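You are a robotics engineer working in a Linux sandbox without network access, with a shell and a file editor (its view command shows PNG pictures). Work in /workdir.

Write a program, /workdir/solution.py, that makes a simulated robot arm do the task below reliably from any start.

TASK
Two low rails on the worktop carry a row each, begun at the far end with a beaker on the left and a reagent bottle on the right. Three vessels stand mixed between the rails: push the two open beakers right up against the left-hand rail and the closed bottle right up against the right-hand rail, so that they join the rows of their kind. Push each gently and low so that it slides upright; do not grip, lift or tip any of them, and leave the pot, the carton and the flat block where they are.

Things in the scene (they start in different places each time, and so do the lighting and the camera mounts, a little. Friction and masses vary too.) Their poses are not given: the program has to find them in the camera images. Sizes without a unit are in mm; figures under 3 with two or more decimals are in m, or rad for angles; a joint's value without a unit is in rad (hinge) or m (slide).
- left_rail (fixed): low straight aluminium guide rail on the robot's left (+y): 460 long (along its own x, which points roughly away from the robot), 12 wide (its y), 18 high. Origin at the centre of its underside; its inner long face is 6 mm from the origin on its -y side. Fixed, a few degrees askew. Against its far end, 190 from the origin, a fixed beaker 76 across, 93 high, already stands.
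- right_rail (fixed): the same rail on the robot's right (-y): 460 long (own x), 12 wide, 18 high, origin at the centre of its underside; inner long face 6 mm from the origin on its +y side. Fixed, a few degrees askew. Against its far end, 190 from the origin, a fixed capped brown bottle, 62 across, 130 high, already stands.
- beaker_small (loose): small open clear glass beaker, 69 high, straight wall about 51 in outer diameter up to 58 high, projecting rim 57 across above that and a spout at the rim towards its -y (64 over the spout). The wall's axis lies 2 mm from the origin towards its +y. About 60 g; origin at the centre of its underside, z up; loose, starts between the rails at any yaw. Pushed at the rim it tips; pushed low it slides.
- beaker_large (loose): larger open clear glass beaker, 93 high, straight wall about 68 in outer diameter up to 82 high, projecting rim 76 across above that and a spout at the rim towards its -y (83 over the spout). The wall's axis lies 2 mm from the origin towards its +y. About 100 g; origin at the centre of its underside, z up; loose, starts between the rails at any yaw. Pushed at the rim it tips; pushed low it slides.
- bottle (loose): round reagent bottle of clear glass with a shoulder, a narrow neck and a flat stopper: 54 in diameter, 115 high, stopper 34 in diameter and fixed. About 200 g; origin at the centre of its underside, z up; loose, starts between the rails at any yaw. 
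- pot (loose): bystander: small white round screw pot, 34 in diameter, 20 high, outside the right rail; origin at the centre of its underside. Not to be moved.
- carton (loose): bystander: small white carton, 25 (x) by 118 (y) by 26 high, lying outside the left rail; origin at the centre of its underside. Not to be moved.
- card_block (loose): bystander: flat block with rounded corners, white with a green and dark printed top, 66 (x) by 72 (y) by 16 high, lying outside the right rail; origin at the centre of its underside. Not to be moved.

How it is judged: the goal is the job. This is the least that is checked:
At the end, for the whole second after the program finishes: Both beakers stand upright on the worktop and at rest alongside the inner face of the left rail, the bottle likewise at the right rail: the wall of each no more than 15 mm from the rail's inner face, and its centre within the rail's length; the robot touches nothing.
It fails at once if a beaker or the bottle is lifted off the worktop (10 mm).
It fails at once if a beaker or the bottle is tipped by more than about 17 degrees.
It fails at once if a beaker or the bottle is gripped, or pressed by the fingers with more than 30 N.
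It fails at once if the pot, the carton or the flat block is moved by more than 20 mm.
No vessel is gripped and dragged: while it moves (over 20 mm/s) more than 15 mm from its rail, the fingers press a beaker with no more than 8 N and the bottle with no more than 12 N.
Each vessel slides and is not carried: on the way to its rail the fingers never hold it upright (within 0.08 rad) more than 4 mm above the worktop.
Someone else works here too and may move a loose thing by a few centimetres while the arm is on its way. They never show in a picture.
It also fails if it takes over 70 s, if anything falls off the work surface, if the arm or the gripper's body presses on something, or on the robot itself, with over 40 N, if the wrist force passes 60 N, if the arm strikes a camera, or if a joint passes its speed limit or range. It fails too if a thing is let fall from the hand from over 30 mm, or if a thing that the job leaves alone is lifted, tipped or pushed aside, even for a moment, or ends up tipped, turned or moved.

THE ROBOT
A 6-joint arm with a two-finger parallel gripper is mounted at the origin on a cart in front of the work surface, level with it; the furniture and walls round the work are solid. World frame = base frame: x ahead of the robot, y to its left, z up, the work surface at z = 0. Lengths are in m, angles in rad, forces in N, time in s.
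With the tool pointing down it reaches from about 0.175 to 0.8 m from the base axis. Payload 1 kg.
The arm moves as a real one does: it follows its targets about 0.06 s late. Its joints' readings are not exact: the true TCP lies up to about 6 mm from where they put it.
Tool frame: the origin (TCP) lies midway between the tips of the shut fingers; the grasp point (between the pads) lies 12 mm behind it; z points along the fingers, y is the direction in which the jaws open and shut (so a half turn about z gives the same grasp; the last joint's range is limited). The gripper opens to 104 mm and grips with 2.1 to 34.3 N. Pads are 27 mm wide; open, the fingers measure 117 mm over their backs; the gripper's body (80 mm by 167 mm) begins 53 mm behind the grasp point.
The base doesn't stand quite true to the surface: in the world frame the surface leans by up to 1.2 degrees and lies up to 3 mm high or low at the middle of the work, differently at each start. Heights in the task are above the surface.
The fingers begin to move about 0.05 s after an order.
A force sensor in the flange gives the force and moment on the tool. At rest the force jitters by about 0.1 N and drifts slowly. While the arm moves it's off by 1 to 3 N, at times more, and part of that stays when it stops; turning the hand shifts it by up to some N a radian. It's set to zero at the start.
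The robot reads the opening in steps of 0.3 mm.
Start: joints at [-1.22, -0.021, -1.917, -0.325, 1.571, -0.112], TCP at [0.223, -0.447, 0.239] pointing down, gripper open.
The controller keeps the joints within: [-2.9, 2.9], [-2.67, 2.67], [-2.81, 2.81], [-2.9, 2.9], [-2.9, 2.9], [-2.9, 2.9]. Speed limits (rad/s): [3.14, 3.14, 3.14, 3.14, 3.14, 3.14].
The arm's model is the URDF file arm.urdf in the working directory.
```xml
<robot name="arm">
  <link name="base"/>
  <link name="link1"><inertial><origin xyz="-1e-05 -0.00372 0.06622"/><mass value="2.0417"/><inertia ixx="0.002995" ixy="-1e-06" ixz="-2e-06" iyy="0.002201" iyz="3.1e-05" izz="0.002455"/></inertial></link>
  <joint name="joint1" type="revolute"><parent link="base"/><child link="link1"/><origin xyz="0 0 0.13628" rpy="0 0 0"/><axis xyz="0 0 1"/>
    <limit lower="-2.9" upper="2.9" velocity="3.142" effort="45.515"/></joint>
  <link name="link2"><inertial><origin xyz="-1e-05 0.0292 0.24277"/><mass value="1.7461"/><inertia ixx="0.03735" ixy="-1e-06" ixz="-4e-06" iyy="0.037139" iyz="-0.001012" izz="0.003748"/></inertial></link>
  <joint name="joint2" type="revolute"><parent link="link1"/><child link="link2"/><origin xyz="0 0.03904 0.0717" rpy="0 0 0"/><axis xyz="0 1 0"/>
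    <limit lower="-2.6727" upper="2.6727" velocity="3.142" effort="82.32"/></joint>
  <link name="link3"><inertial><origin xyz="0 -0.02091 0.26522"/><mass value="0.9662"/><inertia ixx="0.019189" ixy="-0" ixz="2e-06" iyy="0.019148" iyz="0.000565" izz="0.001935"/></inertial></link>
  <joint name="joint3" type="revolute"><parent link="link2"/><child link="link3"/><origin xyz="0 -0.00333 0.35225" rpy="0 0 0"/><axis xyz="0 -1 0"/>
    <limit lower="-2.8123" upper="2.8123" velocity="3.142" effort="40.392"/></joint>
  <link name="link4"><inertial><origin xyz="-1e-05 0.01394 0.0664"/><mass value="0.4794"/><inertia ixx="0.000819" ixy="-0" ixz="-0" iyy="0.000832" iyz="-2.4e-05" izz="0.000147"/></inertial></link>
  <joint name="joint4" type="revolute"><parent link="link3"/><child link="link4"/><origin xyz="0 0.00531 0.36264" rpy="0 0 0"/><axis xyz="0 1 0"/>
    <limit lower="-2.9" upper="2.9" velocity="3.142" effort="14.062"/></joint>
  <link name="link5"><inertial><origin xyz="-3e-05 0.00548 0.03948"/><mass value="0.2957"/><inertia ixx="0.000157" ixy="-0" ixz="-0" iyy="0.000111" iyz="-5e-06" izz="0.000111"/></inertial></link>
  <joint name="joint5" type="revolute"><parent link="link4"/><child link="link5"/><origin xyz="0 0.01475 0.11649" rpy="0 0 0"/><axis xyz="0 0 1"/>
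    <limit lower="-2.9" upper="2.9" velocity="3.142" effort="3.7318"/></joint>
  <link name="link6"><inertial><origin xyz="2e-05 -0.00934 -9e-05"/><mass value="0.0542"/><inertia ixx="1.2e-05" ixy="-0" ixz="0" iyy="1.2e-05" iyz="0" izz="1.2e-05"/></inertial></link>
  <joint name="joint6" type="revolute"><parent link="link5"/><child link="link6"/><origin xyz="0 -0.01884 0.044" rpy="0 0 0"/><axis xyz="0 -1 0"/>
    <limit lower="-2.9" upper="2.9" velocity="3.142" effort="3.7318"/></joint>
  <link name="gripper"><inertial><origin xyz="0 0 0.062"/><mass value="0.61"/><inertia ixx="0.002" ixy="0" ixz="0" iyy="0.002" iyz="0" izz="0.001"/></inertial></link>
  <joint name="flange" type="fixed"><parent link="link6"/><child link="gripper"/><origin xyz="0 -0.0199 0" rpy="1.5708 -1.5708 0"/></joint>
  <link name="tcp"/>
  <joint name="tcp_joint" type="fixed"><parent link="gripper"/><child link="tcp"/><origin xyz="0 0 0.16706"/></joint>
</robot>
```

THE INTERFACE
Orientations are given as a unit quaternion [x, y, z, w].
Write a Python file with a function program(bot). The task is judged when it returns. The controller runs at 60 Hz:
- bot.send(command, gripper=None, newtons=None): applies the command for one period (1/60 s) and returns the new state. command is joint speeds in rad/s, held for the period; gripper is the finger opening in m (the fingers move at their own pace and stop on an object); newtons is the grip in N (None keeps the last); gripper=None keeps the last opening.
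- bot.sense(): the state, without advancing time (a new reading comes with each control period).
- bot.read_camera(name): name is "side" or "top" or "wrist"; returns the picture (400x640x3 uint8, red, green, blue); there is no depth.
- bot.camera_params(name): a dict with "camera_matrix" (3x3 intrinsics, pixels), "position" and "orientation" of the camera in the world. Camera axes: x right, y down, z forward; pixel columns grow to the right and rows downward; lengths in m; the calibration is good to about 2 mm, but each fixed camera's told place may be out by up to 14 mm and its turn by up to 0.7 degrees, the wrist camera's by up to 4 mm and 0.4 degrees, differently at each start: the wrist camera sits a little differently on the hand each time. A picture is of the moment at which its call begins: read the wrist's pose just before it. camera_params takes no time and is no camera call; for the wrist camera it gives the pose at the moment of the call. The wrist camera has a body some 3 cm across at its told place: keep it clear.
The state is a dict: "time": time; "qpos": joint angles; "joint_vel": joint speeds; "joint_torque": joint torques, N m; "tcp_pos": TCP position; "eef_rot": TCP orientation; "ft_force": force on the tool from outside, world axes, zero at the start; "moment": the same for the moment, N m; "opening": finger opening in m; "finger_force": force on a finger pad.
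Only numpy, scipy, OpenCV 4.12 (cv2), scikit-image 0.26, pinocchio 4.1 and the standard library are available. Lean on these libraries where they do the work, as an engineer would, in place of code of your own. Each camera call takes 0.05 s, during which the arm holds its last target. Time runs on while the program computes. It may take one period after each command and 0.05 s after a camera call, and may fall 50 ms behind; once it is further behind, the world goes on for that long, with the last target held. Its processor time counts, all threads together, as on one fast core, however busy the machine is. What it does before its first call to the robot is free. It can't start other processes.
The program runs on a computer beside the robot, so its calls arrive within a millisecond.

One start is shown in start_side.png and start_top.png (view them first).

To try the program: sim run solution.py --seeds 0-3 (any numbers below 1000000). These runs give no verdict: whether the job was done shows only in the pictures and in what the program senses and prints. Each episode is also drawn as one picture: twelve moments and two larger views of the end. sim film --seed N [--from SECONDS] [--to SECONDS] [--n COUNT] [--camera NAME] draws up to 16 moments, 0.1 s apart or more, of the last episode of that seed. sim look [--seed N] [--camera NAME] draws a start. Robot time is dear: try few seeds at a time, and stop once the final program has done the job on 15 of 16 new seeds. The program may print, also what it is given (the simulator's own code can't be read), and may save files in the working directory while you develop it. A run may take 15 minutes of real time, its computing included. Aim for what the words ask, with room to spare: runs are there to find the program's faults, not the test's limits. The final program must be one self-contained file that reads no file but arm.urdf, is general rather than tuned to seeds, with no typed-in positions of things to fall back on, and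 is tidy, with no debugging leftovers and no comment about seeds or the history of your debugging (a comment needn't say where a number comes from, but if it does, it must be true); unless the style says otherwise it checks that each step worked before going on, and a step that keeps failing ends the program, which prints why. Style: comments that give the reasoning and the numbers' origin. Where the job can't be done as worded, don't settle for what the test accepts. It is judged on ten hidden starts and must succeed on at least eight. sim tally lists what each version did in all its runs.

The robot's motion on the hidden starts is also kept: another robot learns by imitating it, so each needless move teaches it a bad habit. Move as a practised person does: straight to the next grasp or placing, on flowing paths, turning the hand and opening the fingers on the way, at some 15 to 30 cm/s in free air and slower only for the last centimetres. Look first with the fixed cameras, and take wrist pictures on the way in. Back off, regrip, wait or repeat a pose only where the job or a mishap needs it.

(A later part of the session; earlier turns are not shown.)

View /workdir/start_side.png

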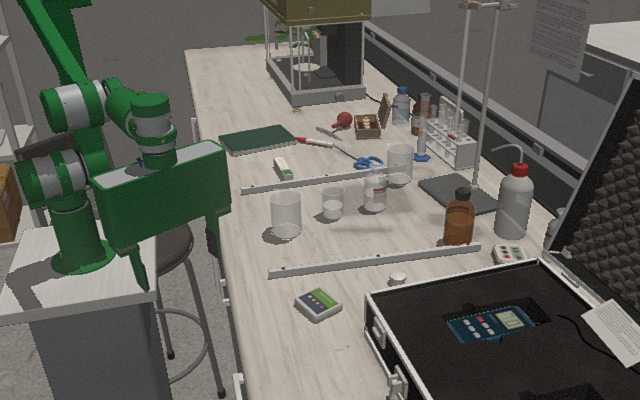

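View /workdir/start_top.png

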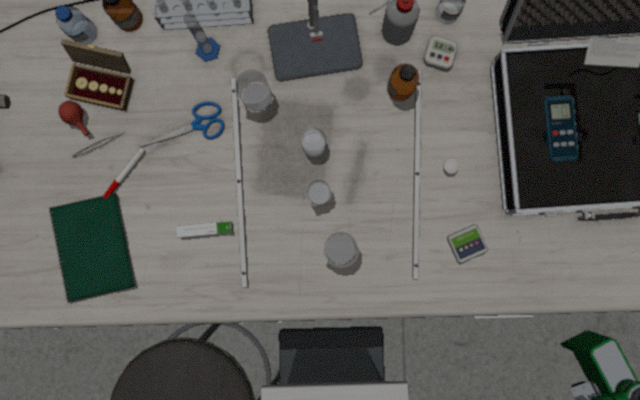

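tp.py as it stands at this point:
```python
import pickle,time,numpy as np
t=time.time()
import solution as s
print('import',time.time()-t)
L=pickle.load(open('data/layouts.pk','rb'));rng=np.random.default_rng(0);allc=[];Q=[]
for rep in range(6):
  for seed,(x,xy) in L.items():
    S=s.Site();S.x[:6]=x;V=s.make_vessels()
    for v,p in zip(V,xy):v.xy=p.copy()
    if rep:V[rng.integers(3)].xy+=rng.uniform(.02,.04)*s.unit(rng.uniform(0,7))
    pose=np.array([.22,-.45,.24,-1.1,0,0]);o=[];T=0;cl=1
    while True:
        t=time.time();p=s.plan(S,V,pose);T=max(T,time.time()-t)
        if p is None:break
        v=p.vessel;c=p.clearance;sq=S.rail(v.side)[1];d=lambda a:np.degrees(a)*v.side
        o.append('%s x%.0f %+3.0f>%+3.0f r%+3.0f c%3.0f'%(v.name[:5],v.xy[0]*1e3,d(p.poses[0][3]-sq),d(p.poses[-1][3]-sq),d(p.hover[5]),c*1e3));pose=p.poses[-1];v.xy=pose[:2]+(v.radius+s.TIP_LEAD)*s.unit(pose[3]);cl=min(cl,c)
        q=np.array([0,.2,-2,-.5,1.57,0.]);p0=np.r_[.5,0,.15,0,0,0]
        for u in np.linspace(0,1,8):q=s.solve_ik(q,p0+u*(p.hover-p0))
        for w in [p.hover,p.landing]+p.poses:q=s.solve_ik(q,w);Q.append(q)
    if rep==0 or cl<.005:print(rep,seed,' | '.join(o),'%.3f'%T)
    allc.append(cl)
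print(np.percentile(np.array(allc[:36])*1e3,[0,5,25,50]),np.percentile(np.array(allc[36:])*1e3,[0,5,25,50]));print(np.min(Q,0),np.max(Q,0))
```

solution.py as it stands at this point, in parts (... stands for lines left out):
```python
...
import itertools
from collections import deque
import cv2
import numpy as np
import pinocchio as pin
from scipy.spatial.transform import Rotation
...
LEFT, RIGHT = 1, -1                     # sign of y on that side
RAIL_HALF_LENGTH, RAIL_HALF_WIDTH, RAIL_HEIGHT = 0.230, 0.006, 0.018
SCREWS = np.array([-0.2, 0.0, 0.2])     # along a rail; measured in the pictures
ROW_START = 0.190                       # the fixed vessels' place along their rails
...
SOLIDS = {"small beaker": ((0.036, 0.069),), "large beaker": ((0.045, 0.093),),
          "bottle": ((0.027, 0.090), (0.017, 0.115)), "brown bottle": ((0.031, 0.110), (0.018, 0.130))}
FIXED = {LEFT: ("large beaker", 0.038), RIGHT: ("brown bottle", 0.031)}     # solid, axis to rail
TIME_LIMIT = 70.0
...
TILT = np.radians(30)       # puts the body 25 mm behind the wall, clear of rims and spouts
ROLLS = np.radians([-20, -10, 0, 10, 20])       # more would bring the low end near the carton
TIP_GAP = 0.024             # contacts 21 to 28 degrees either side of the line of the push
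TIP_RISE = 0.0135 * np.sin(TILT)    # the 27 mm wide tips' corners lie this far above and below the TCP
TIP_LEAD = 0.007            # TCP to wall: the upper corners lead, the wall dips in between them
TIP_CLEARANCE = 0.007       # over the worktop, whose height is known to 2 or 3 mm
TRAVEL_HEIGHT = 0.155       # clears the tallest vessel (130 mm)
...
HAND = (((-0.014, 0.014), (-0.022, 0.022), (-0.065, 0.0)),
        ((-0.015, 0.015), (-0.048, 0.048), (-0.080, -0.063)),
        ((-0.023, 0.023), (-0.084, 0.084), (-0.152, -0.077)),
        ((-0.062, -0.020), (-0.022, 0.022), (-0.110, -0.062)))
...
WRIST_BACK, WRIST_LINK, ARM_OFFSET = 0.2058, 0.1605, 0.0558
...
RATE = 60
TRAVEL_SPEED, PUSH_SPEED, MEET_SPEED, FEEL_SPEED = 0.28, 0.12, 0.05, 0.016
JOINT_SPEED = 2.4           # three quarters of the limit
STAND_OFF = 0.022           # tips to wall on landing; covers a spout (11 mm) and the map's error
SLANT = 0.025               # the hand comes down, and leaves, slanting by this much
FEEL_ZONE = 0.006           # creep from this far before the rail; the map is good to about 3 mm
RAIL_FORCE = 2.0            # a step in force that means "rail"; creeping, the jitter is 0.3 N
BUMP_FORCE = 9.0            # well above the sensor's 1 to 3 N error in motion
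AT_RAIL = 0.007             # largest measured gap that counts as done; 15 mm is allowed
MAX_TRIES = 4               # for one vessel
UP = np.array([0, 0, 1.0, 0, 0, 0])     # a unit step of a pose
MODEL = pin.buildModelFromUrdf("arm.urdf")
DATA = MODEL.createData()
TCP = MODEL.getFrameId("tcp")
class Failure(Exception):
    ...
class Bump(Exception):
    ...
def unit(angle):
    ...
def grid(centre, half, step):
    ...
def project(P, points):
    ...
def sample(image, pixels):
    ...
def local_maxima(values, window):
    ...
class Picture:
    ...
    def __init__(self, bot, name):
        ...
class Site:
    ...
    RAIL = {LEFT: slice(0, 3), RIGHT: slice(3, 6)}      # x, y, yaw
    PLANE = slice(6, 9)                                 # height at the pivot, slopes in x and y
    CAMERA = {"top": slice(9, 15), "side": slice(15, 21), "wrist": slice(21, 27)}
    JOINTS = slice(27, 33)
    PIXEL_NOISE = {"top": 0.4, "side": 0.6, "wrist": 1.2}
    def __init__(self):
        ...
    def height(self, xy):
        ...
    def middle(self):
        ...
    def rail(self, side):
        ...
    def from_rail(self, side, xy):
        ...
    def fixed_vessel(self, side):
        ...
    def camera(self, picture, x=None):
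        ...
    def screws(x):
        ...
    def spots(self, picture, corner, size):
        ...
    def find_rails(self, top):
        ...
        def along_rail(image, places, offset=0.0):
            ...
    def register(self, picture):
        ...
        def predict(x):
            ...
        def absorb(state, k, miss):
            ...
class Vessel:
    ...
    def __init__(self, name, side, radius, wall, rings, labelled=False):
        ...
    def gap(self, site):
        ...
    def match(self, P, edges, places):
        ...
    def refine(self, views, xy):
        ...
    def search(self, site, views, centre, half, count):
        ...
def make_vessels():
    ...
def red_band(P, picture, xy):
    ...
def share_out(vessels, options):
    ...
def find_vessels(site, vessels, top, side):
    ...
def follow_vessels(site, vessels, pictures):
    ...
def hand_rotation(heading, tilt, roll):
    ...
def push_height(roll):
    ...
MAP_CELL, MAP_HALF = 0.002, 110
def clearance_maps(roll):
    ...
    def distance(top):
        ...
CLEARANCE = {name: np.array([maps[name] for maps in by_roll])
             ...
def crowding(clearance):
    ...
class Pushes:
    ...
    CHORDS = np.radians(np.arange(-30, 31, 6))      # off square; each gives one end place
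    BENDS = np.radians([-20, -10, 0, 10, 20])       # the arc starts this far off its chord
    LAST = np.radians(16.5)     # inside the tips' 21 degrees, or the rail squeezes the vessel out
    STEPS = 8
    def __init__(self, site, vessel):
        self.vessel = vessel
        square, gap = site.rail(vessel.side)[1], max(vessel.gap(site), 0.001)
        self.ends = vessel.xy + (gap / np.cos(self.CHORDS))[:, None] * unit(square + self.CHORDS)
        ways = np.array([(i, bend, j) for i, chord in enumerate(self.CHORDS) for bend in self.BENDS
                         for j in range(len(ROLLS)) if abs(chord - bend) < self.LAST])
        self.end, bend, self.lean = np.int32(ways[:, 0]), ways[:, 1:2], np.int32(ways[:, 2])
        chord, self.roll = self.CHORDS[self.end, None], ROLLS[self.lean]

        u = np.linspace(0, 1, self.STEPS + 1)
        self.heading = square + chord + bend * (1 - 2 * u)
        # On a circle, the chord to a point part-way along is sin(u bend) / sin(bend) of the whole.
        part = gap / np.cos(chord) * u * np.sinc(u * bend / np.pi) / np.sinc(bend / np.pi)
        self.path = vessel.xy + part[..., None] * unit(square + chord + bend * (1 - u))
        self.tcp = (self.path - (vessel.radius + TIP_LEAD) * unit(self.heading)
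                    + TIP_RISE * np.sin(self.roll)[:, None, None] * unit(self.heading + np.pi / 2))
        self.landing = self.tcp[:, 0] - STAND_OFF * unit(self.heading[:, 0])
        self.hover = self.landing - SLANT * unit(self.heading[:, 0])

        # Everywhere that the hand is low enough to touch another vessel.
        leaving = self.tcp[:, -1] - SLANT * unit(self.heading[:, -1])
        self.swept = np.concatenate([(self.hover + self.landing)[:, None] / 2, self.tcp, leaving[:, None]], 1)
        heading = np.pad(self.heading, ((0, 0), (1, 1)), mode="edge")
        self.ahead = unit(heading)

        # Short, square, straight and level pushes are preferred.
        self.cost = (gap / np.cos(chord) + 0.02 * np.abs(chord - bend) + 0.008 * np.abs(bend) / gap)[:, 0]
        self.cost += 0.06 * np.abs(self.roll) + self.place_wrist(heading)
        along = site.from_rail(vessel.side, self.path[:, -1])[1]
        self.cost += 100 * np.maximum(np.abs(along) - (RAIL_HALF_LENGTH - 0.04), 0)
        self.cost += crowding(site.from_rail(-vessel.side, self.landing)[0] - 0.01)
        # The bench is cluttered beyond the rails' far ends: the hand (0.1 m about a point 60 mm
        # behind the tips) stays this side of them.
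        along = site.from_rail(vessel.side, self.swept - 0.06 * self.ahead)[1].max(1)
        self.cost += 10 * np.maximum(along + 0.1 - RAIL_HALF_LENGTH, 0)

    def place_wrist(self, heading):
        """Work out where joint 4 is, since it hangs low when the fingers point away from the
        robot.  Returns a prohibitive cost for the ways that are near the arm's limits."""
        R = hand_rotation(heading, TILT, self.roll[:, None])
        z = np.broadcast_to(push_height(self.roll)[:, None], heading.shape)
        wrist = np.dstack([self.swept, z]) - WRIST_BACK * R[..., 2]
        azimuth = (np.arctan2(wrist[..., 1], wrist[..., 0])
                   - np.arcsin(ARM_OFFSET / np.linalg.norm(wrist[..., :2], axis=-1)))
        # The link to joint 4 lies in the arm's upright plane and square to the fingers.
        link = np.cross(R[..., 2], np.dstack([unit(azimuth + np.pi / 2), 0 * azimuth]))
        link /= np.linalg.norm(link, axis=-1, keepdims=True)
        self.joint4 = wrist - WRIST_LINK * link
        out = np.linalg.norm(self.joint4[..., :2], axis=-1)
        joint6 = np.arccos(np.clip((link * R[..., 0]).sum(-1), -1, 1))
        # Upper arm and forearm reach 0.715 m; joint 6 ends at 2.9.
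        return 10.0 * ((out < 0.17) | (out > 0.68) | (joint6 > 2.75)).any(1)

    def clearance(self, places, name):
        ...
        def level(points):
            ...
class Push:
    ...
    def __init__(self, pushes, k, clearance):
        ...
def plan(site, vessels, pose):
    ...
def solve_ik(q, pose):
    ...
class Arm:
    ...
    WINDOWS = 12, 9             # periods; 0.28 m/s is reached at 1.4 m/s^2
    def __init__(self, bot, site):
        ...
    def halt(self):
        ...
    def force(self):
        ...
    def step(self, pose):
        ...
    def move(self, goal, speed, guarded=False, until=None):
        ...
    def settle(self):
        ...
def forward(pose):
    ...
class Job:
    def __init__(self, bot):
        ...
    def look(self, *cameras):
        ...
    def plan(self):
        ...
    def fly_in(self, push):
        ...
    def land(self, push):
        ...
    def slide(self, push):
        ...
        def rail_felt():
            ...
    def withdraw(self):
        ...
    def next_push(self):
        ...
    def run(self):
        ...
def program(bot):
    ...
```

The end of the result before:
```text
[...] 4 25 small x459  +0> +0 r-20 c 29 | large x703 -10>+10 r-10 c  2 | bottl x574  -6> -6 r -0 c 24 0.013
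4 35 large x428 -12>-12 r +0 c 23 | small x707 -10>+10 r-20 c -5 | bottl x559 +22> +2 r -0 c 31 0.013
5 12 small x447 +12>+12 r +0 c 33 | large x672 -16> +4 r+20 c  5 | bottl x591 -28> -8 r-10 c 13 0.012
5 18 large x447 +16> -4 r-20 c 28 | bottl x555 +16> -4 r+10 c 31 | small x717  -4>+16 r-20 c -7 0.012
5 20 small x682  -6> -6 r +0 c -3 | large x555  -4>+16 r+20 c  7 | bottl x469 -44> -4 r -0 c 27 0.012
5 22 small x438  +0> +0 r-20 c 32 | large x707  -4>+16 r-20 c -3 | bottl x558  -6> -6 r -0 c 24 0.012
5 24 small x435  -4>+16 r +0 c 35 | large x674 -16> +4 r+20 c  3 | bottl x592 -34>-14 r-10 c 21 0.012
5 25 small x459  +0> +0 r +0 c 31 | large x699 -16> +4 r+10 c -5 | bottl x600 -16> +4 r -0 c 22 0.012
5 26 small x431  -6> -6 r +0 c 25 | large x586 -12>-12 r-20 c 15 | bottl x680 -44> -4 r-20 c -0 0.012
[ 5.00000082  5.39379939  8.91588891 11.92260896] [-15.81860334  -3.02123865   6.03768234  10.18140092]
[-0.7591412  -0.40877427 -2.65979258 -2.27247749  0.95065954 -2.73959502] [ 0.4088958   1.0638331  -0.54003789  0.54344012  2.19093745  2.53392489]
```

```bash
cd /workdir; python - <<'E'
import pickle,cv2,numpy as np
P=pickle.load(open('data/P.pk','rb'))
for n,a,b in(('tap',(329.7,50.8),(448.3,140)),('nozzle',(220+(1640-660)/6,160/6),(380+328/3,460/3))):
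    X=cv2.triangulatePoints(P[0],P[1],np.array(a,float),np.array(b,float))[:,0];print(n,X[:3]/X[3])
E
sed -i 's/^ROLLS = .*/ROLLS = np.radians([-27, -18, -9, 0, 9, 18, 27])    # more would bring the low end near the rails/; s/0.06 \* np.abs(self.roll)/0.25 * self.roll ** 2/; s/along + 0.1 - RAIL_HALF_LENGTH, 0/along + 0.1 - RAIL_HALF_LENGTH - 0.015, 0/' solution.py; python tp.py | tail -62
```

```text
tap [0.85828003 0.02013434 0.16744001]
nozzle [ 0.90644609 -0.08423254  0.17241915]
import 0.40138769149780273
0 4 bottl x430  +6> +6 r -9 c 28 | small x541 -16> +4 r-27 c 26 | large x659  +0> +0 r -9 c 18 0.017
0 5 bottl x434 +10>-10 r-18 c 23 | large x554 +12>+12 r -9 c 23 | small x680  +6> +6 r-18 c 27 0.017
0 6 small x450  -4>+16 r-27 c 33 | large x575 +12>+12 r -9 c 23 | bottl x702 -28> -8 r -0 c  9 0.016
0 7 bottl x676 -22> -2 r +9 c 21 | small x560 -26>+14 r+18 c 23 | large x456  +6> +6 r +0 c 58 0.016
0 8 large x424  -6> -6 r -9 c 29 | bottl x553 +28> +8 r-18 c 21 | small x652  +0> +0 r -9 c 21 0.016
0 9 bottl x442  -0> -0 r-27 c 31 | large x560 +16> -4 r -9 c 31 | small x691  -6> -6 r -9 c 17 0.016
0 10 large x430  +0> +0 r -9 c 21 | bottl x553 +22> +2 r -0 c 16 | small x676  -6> -6 r -9 c 13 0.016
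0 11 bottl x442 +12>+12 r -9 c 47 | small x566 +28> +8 r-27 c 27 | large x671  +6> +6 r-18 c 19 0.016
0 12 small x447 +12>+12 r-18 c 29 | large x672 +16> -4 r+27 c 14 | bottl x568 -26>+14 r -9 c  8 0.016
0 13 bottl x439  -6> -6 r-27 c 27 | large x552 +16> -4 r +0 c 23 | small x684 +12>+12 r-18 c 29 0.016
0 14 small x418  +0> +0 r-27 c 31 | large x537  +6> +6 r-18 c 23 | bottl x662 -12>-12 r -0 c 19 0.016
0 15 small x430 +16> -4 r-18 c 25 | large x548 +28> +8 r -9 c 11 | bottl x678 -32> +8 r -0 c  7 0.016
0 16 small x453 +12>+12 r-27 c 35 | large x574 +28> +8 r-27 c 24 | bottl x678 -22> -2 r +9 c 19 0.016
0 17 bottl x448 +12>+12 r -9 c 35 | small x562 +10>-10 r -9 c 26 | large x698  -4>+16 r-18 c 20 0.016
0 18 large x447 +16> -4 r-18 c 25 | bottl x555 +22> +2 r -0 c 26 | small x688  +6> +6 r-18 c 11 0.016
0 19 bottl x682 -22> -2 r -0 c 12 | large x548 -38> +2 r +9 c 28 | small x436  +0> +0 r +0 c 56 0.016
0 20 bottl x439  -0> -0 r-27 c 31 | large x555 +16> -4 r -9 c 29 | small x682  +0> +0 r-18 c 11 0.016
0 21 small x431  +6> +6 r-27 c 31 | large x549 +12>+12 r-18 c 22 | bottl x668 -22> -2 r +9 c  9 0.016
0 22 small x438  +0> +0 r-18 c 29 | bottl x558 +28> +8 r-27 c 21 | large x684 -10>+10 r -9 c 10 0.016
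0 23 small x454  +6> +6 r-27 c 28 | large x569  +6> +6 r -9 c 31 | bottl x703 -22> -2 r -0 c 23 0.016
0 24 small x435  +6> +6 r -9 c 27 | bottl x563 +12>+12 r-27 c 14 | large x674  +0> +0 r -9 c 21 0.016
0 25 small x459  +0> +0 r-18 c 26 | bottl x574 +28> +8 r-27 c 10 | large x699  -4>+16 r-18 c 11 0.016
0 26 small x431  -6> -6 r-27 c 31 | large x550  +0> +0 r -9 c 22 | bottl x680 -22> -2 r +9 c 13 0.016
0 27 small x449 +12>+12 r -9 c 21 | bottl x566 +16> -4 r-18 c 20 | large x684  +0> +0 r -9 c 15 0.016
0 28 large x438  +6> +6 r-18 c 23 | bottl x553 +22> +2 r -9 c 28 | small x673  -6> -6 r -9 c 14 0.016
0 29 bottl x434  -0> -0 r -9 c 42 | small x556 +22> +2 r-18 c 23 | large x674 +12>+12 r-18 c 20 0.016
0 30 large x430  +6> +6 r-18 c 25 | bottl x547 +22> +2 r -9 c 27 | small x669  +0> +0 r -9 c 13 0.017
0 31 small x448  +6> +6 r -9 c 33 | large x701  +0> +0 r +9 c 11 | bottl x582 -22> -2 r -0 c 24 0.016
0 32 bottl x428 -12>-12 r-18 c 27 | large x554 +22> +2 r -9 c 27 | small x681  +6> +6 r-18 c 18 0.016
0 33 large x437 +16> -4 r-18 c 23 | bottl x545 +22> +2 r -9 c 32 | small x675  +0> +0 r-18 c  9 0.017
0 34 bottl x439 +10>-10 r-27 c 21 | large x539 +26>-14 r +0 c 23 | small x666  -6> -6 r -9 c 14 0.017
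0 35 large x428 -12>-12 r -9 c 33 | bottl x559 +34>+14 r -9 c 28 | small x685 -16> +4 r-18 c  9 0.017
0 36 bottl x423  -0> -0 r-18 c 25 | large x557 +12>+12 r -9 c 21 | small x666  +0> +0 r-18 c 11 0.017
0 37 large x430  -6> -6 r -9 c 43 | small x554 -10>+10 r -9 c 20 | bottl x676 -22> -2 r -0 c 21 0.017
0 38 small x438  +6> +6 r -9 c 23 | bottl x563 +22> +2 r-27 c 20 | large x671  -6> -6 r +0 c 21 0.018
0 39 bottl x442 +16> -4 r -9 c 24 | large x569 +12>+12 r -9 c 45 | small x690  +6> +6 r-18 c 21 0.018
1 14 large x537  -6> -6 r +9 c 37 | small x418  +0> +0 r -9 c 31 | bottl x695 -16> +4 r -9 c -0 0.017
1 16 small x453 +12>+12 r-27 c 35 | large x574 +28> +8 r -9 c 24 | bottl x694 -16> +4 r -0 c  2 0.017
2 6 bottl x722 -32> +8 r -9 c  4 | large x575 -22> -2 r +9 c 45 | small x450  +0> +0 r +0 c 44 0.018
2 14 large x537  -6> -6 r +9 c  4 | small x452 +26>-14 r +0 c 27 | bottl x662 -12>-12 r +9 c 16 0.018
2 15 small x430  +0> +0 r -9 c 25 | large x581 +28> +8 r-27 c 11 | bottl x678 -26>+14 r +9 c-10 0.017
2 16 small x453  +0> +0 r -9 c 25 | large x599 +28> +8 r-27 c  5 | bottl x678 -16> +4 r +9 c  7 0.017
2 23 large x536 -10>+10 r +9 c  2 | small x454 +32> -8 r -9 c 30 | bottl x703 -22> -2 r -0 c 23 0.017
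2 34 bottl x439 +16> -4 r-27 c 17 | large x539 +10>-10 r +9 c 27 | small x691 -10>+10 r-18 c  2 0.017
3 6 bottl x730 -26>+14 r-18 c  3 | large x575 -38> +2 r +9 c 27 | small x450  +0> +0 r +0 c 62 0.017
3 11 bottl x442  -0> -0 r -9 c 45 | large x649 -16> +4 r +9 c  2 | small x566 +28> +8 r +0 c 31 0.018
3 14 large x537 -12>-12 r +9 c 35 | small x418  +0> +0 r +0 c 28 | bottl x696 +10>-10 r-18 c  1 0.017
3 25 small x459  +0> +0 r +0 c 33 | bottl x603 +16> -4 r-27 c 12 | large x699 -10>+10 r -9 c -0 0.017
4 7 bottl x710 -10>+10 r-18 c  2 | small x560 -26>+14 r+18 c 23 | large x456  +6> +6 r +0 c 58 0.018
4 15 small x430  +6> +6 r -9 c 29 | large x578 +34>+14 r-27 c 21 | bottl x678 -26>+14 r -0 c -2 0.017
4 16 small x453  +0> +0 r -9 c 31 | large x604 +28> +8 r-27 c  2 | bottl x678 -16> +4 r +9 c  3 0.017
4 18 large x447 +16> -4 r-18 c 25 | small x714  -4>+16 r-18 c -2 | bottl x555 +22> +2 r -0 c 23 0.017
4 35 bottl x559 +12>+12 r +9 c 14 | large x428 -38> +2 r +0 c 63 | small x707 -10>+10 r-27 c  3 0.018
5 12 small x447 +12>+12 r +0 c 33 | large x672 -16> +4 r+18 c  5 | bottl x591 -28> -8 r -9 c 13 0.017
5 18 bottl x555 +10>-10 r+27 c 13 | large x447 -38> +2 r +0 c 64 | small x717  +6> +6 r-27 c -5 0.018
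5 22 small x438  -6> -6 r-18 c 28 | large x707 -10>+10 r-18 c -4 | bottl x558  -6> -6 r +9 c 27 0.017
5 24 small x435  -4>+16 r +0 c 35 | large x674 -16> +4 r+18 c  0 | bottl x592 -34>-14 r -9 c 21 0.017
5 32 bottl x428 +12>+12 r-27 c 25 | large x554 -16> +4 r -9 c 25 | small x686  -4>+16 r-18 c  5 0.017
[ 6.95038959  8.59028797 10.70702758 13.95349391] [-10.23720577   1.73922274   8.89826959  12.07622308]
[-0.70216249 -0.31497242 -2.59765611 -2.38724126  0.88140947 -2.67798664] [ 0.40653831  1.09789997 -0.44036155  0.71198645  2.26018875  2.58989448]
```

```bash
cd /workdir; python - <<'E'
s=open('solution.py').read()
def rep(a,b):
    global s
    assert a in s,a
    s=s.replace(a,b)
i=s.index("        # The bench is cluttered beyond");j=s.index("    def place_wrist")
s=s[:i]+'''        # The bench is cluttered beyond the rails' far ends: the hand's body stays this side of them.
        corners = self.swept[:, :, None] + np.array(list(itertools.product(*HAND[2]))) @ R[..., :2, :].swapaxes(2, 3)
        self.cost += 30 * np.maximum(site.from_rail(vessel.side, corners)[1].max((1, 2)) - RAIL_HALF_LENGTH, 0)

'''+s[j:]
rep("        self.ahead = unit(heading)\n","        self.ahead, R = unit(heading), hand_rotation(heading, TILT, self.roll[:, None])\n")
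rep("self.place_wrist(heading)","self.place_wrist(R)");rep("def place_wrist(self, heading)","def place_wrist(self, R)")
rep("        R = hand_rotation(heading, TILT, self.roll[:, None])\n","")
rep("[:, None], heading.shape)","[:, None], R.shape[:2])")
open('solution.py','w').write(s)
E
python tp.py | tail -3
cat > hooks.py <<'E'

# ---------------- development logging ----------------
import pickle, os, time as _t
_program=program; LOG=[]; PICS=[]; EV=[]; J=[]
class Spy:
    def __init__(s,b): s.b=b
    def __getattr__(s,n): return getattr(s.b,n)
    def send(s,c,**k):
        st=s.b.send(c,**k); LOG.append((st,c)); return st
    def read_camera(s,n):
        st=s.b.sense();p=s.b.camera_params(n);im=s.b.read_camera(n); PICS.append(dict(n=n,s=st,p=p,im=im)); return im
def say(job,*a): print('%5.2f'%job.bot.sense()['time'],*a)
_look=Job.look
def look(self,*c):
    J[:]=[self];m=self.site.middle();old=[v.xy.copy() for v in self.vessels];r=_look(self,*c);m=self.site.middle()-m
    for p in PICS[-len(c):]: p['x']=self.site.x.copy();p['xy']=[v.xy.copy() for v in self.vessels]
    say(self,' look','+'.join(n[0] for n in c),'map',np.round(m*1e3).astype(int),' '.join('%s%s%s g%.0f'%(v.name[0],'' if v in r else '?',np.round((v.xy-o-m)*1e3).astype(int),v.gap(self.site)*1e3) for v,o in zip(self.vessels,old)));return r
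Job.look=look
_slide=Job.slide
def slide(self,p):
    v=p.vessel;sq=self.site.rail(v.side)[1];d=lambda a:np.degrees(a)*v.side;n=len(LOG)
    say(self,'PUSH %s %s %+3.0f>%+3.0f r%+3.0f c%3.0f'%(v.name,np.round(v.xy*1e3),d(p.poses[0][3]-sq),d(p.poses[-1][3]-sq),d(p.hover[5]),p.clearance*1e3))
    _slide(self,p);EV.append((n,len(LOG),p.poses[-1][3]))
    say(self,' stop at %+.1f mm; finger %.1f'%((self.arm.output[:6]-p.poses[-1])@forward(p.poses[-1])*1e3,max(l[0]['finger_force'] for l in LOG[n:])))
Job.slide=slide
def program(bot):
    try:_program(Spy(bot))
    finally:
        os.makedirs('runs',exist_ok=True)
        pickle.dump(dict(log=LOG,pics=PICS,ev=EV,pivot=J[0].site.pivot if J else None),open('runs/%d.pkl'%int(PICS[0]['p']['position'][0]*1e6),'wb'));print('log',int(PICS[0]['p']['position'][0]*1e6))
E
cat solution.py hooks.py > dev.py; sim run dev.py --seeds 3-4
```

```text
5 32 bottl x428 +12>+12 r-27 c 25 | large x554 -16> +4 r -9 c 25 | small x686  -4>+16 r-18 c  5 0.018
[ 6.95038959  8.96704786 10.93774547 14.59070016] [-11.42480597   1.73922274   8.89826959  12.07622308]
[-0.70216249 -0.31497242 -2.59765611 -2.38724126  0.88140947 -2.67798664] [ 0.40653831  1.09789997 -0.45019812  0.66256695  2.26018875  2.58989448]
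seed 3: ran (18.27 s, 0.35 s of it while the program computed)
  peaks (forces smoothed over 0.04 s; joint_speed as a share of its limit): {'wrist_N': 5.28, 'joint_speed': 0.78}; upsets: ['beaker_small was moved 25 mm at 2.9 s']
  printed:
     2.63  look w+t map [3 1] s[2 3] g144 l[1 4] g104 b[-2  1] g161
     3.33  look w map [1 0] s[-12  21] g122 l[-1  1] g103 b[0 1] g162
     3.33 PUSH bottle [437.  12.]  -0> -0 r-27 c 23
     5.85  stop at +2.1 mm; finger 1.8
     6.03  look w map [-4  1] s?[0 0] g122 l?[0 0] g103 b[2 2] g-0
     8.20  look w+t map [-1 -1] s[ 1 -1] g123 l[ 2 -4] g107 b?[0 0] g-0
     8.90  look w map [0 0] s[1 1] g122 l[1 2] g105 b?[0 0] g-0
     8.90 PUSH large beaker [549.  37.] +12>+12 r -9 c 33
    11.08  stop at +4.5 mm; finger 1.4
    11.27  look w map [0 0] s?[0 0] g122 l[ 3 -4] g-1 b?[0 0] g-1
    12.55  look w+t map [0 0] s[-3 -2] g124 l[-1 -2] g1 b?[0 0] g-1
    13.25  look w map [0 0] s[-1  1] g123 l?[0 0] g1 b?[0 0] g-1
    13.25 PUSH small beaker [679.  29.] +12>+12 r-18 c 27
    15.80  stop at +8.3 mm; finger 1.1
    15.98  look w map [0 0] s[ 2 -8] g-1 l?[0 0] g1 b?[0 0] g-1
    16.97  look w+t+s map [0 0] s[-2 -1] g0 l[0 0] g1 b[0 1] g0
    Done. Gaps to the rails: small beaker 0 mm, large beaker 1 mm, bottle 0 mm
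    log 457452
seed 4: ran (18.76 s, 0.33 s of it while the program computed)
  peaks (forces smoothed over 0.04 s; joint_speed as a share of its limit): {'wrist_N': 3.36, 'joint_speed': 0.79}
  printed:
     2.73  look w+t map [-1  8] s[-4 -4] g125 l[-4 -2] g148 b[ 2 -4] g185
     3.42  look w map [0 0] s[23 -9] g133 l?[0 0] g148 b[  9 -11] g174
     3.42 PUSH bottle [456.  31.] +12>+12 r -9 c 34
     6.88  stop at +9.6 mm; finger 0.7
     7.06  look w map [0 0] s?[0 0] g133 l?[0 0] g148 b[ 0 -2] g-12
     9.31  look w+t map [ 7 -2] s[-16   9] g125 l[ 2 -3] g150 b?[0 0] g-12
     9.57  look w+t map [-3 -2] s[1 2] g123 l[1 1] g149 b?[0 0] g-12
    10.28  look w map [-1  0] s[3 2] g120 l[4 2] g147 b?[0 0] g-12
    10.28 PUSH small beaker [565.  42.]  -6> -6 r-27 c 33
    12.04  stop at -4.4 mm; finger 1.0
    12.22  look w map [0 1] s[-6  6] g-1 l?[0 0] g147 b?[0 0] g-12
    13.53  look w+t map [-1  0] s[-2  1] g-2 l[-3  0] g147 b?[0 0] g-12
    14.22  look w map [0 0] s?[0 0] g-2 l[1 0] g147 b?[0 0] g-12
    14.22 PUSH large beaker [677.  -0.]  +0> +0 r -9 c 15
    16.27  stop at -3.5 mm; finger 3.0
    16.46  look w map [0 0] s[ 0 -1] g-1 l[-3  4] g-0 b?[0 0] g-12
    17.46  look w+t+s map [0 0] s[0 0] g-1 l[-2  0] g0 b[-8 16] g4
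    Done. Gaps to the rails: small beaker -1 mm, large beaker 0 mm, bottle 4 mm
    log 496565
seed 3 drawn, picture: /workdir/pics/film_10_3.png
seed 4 drawn, picture: /workdir/pics/film_10_4.png
2 run
```

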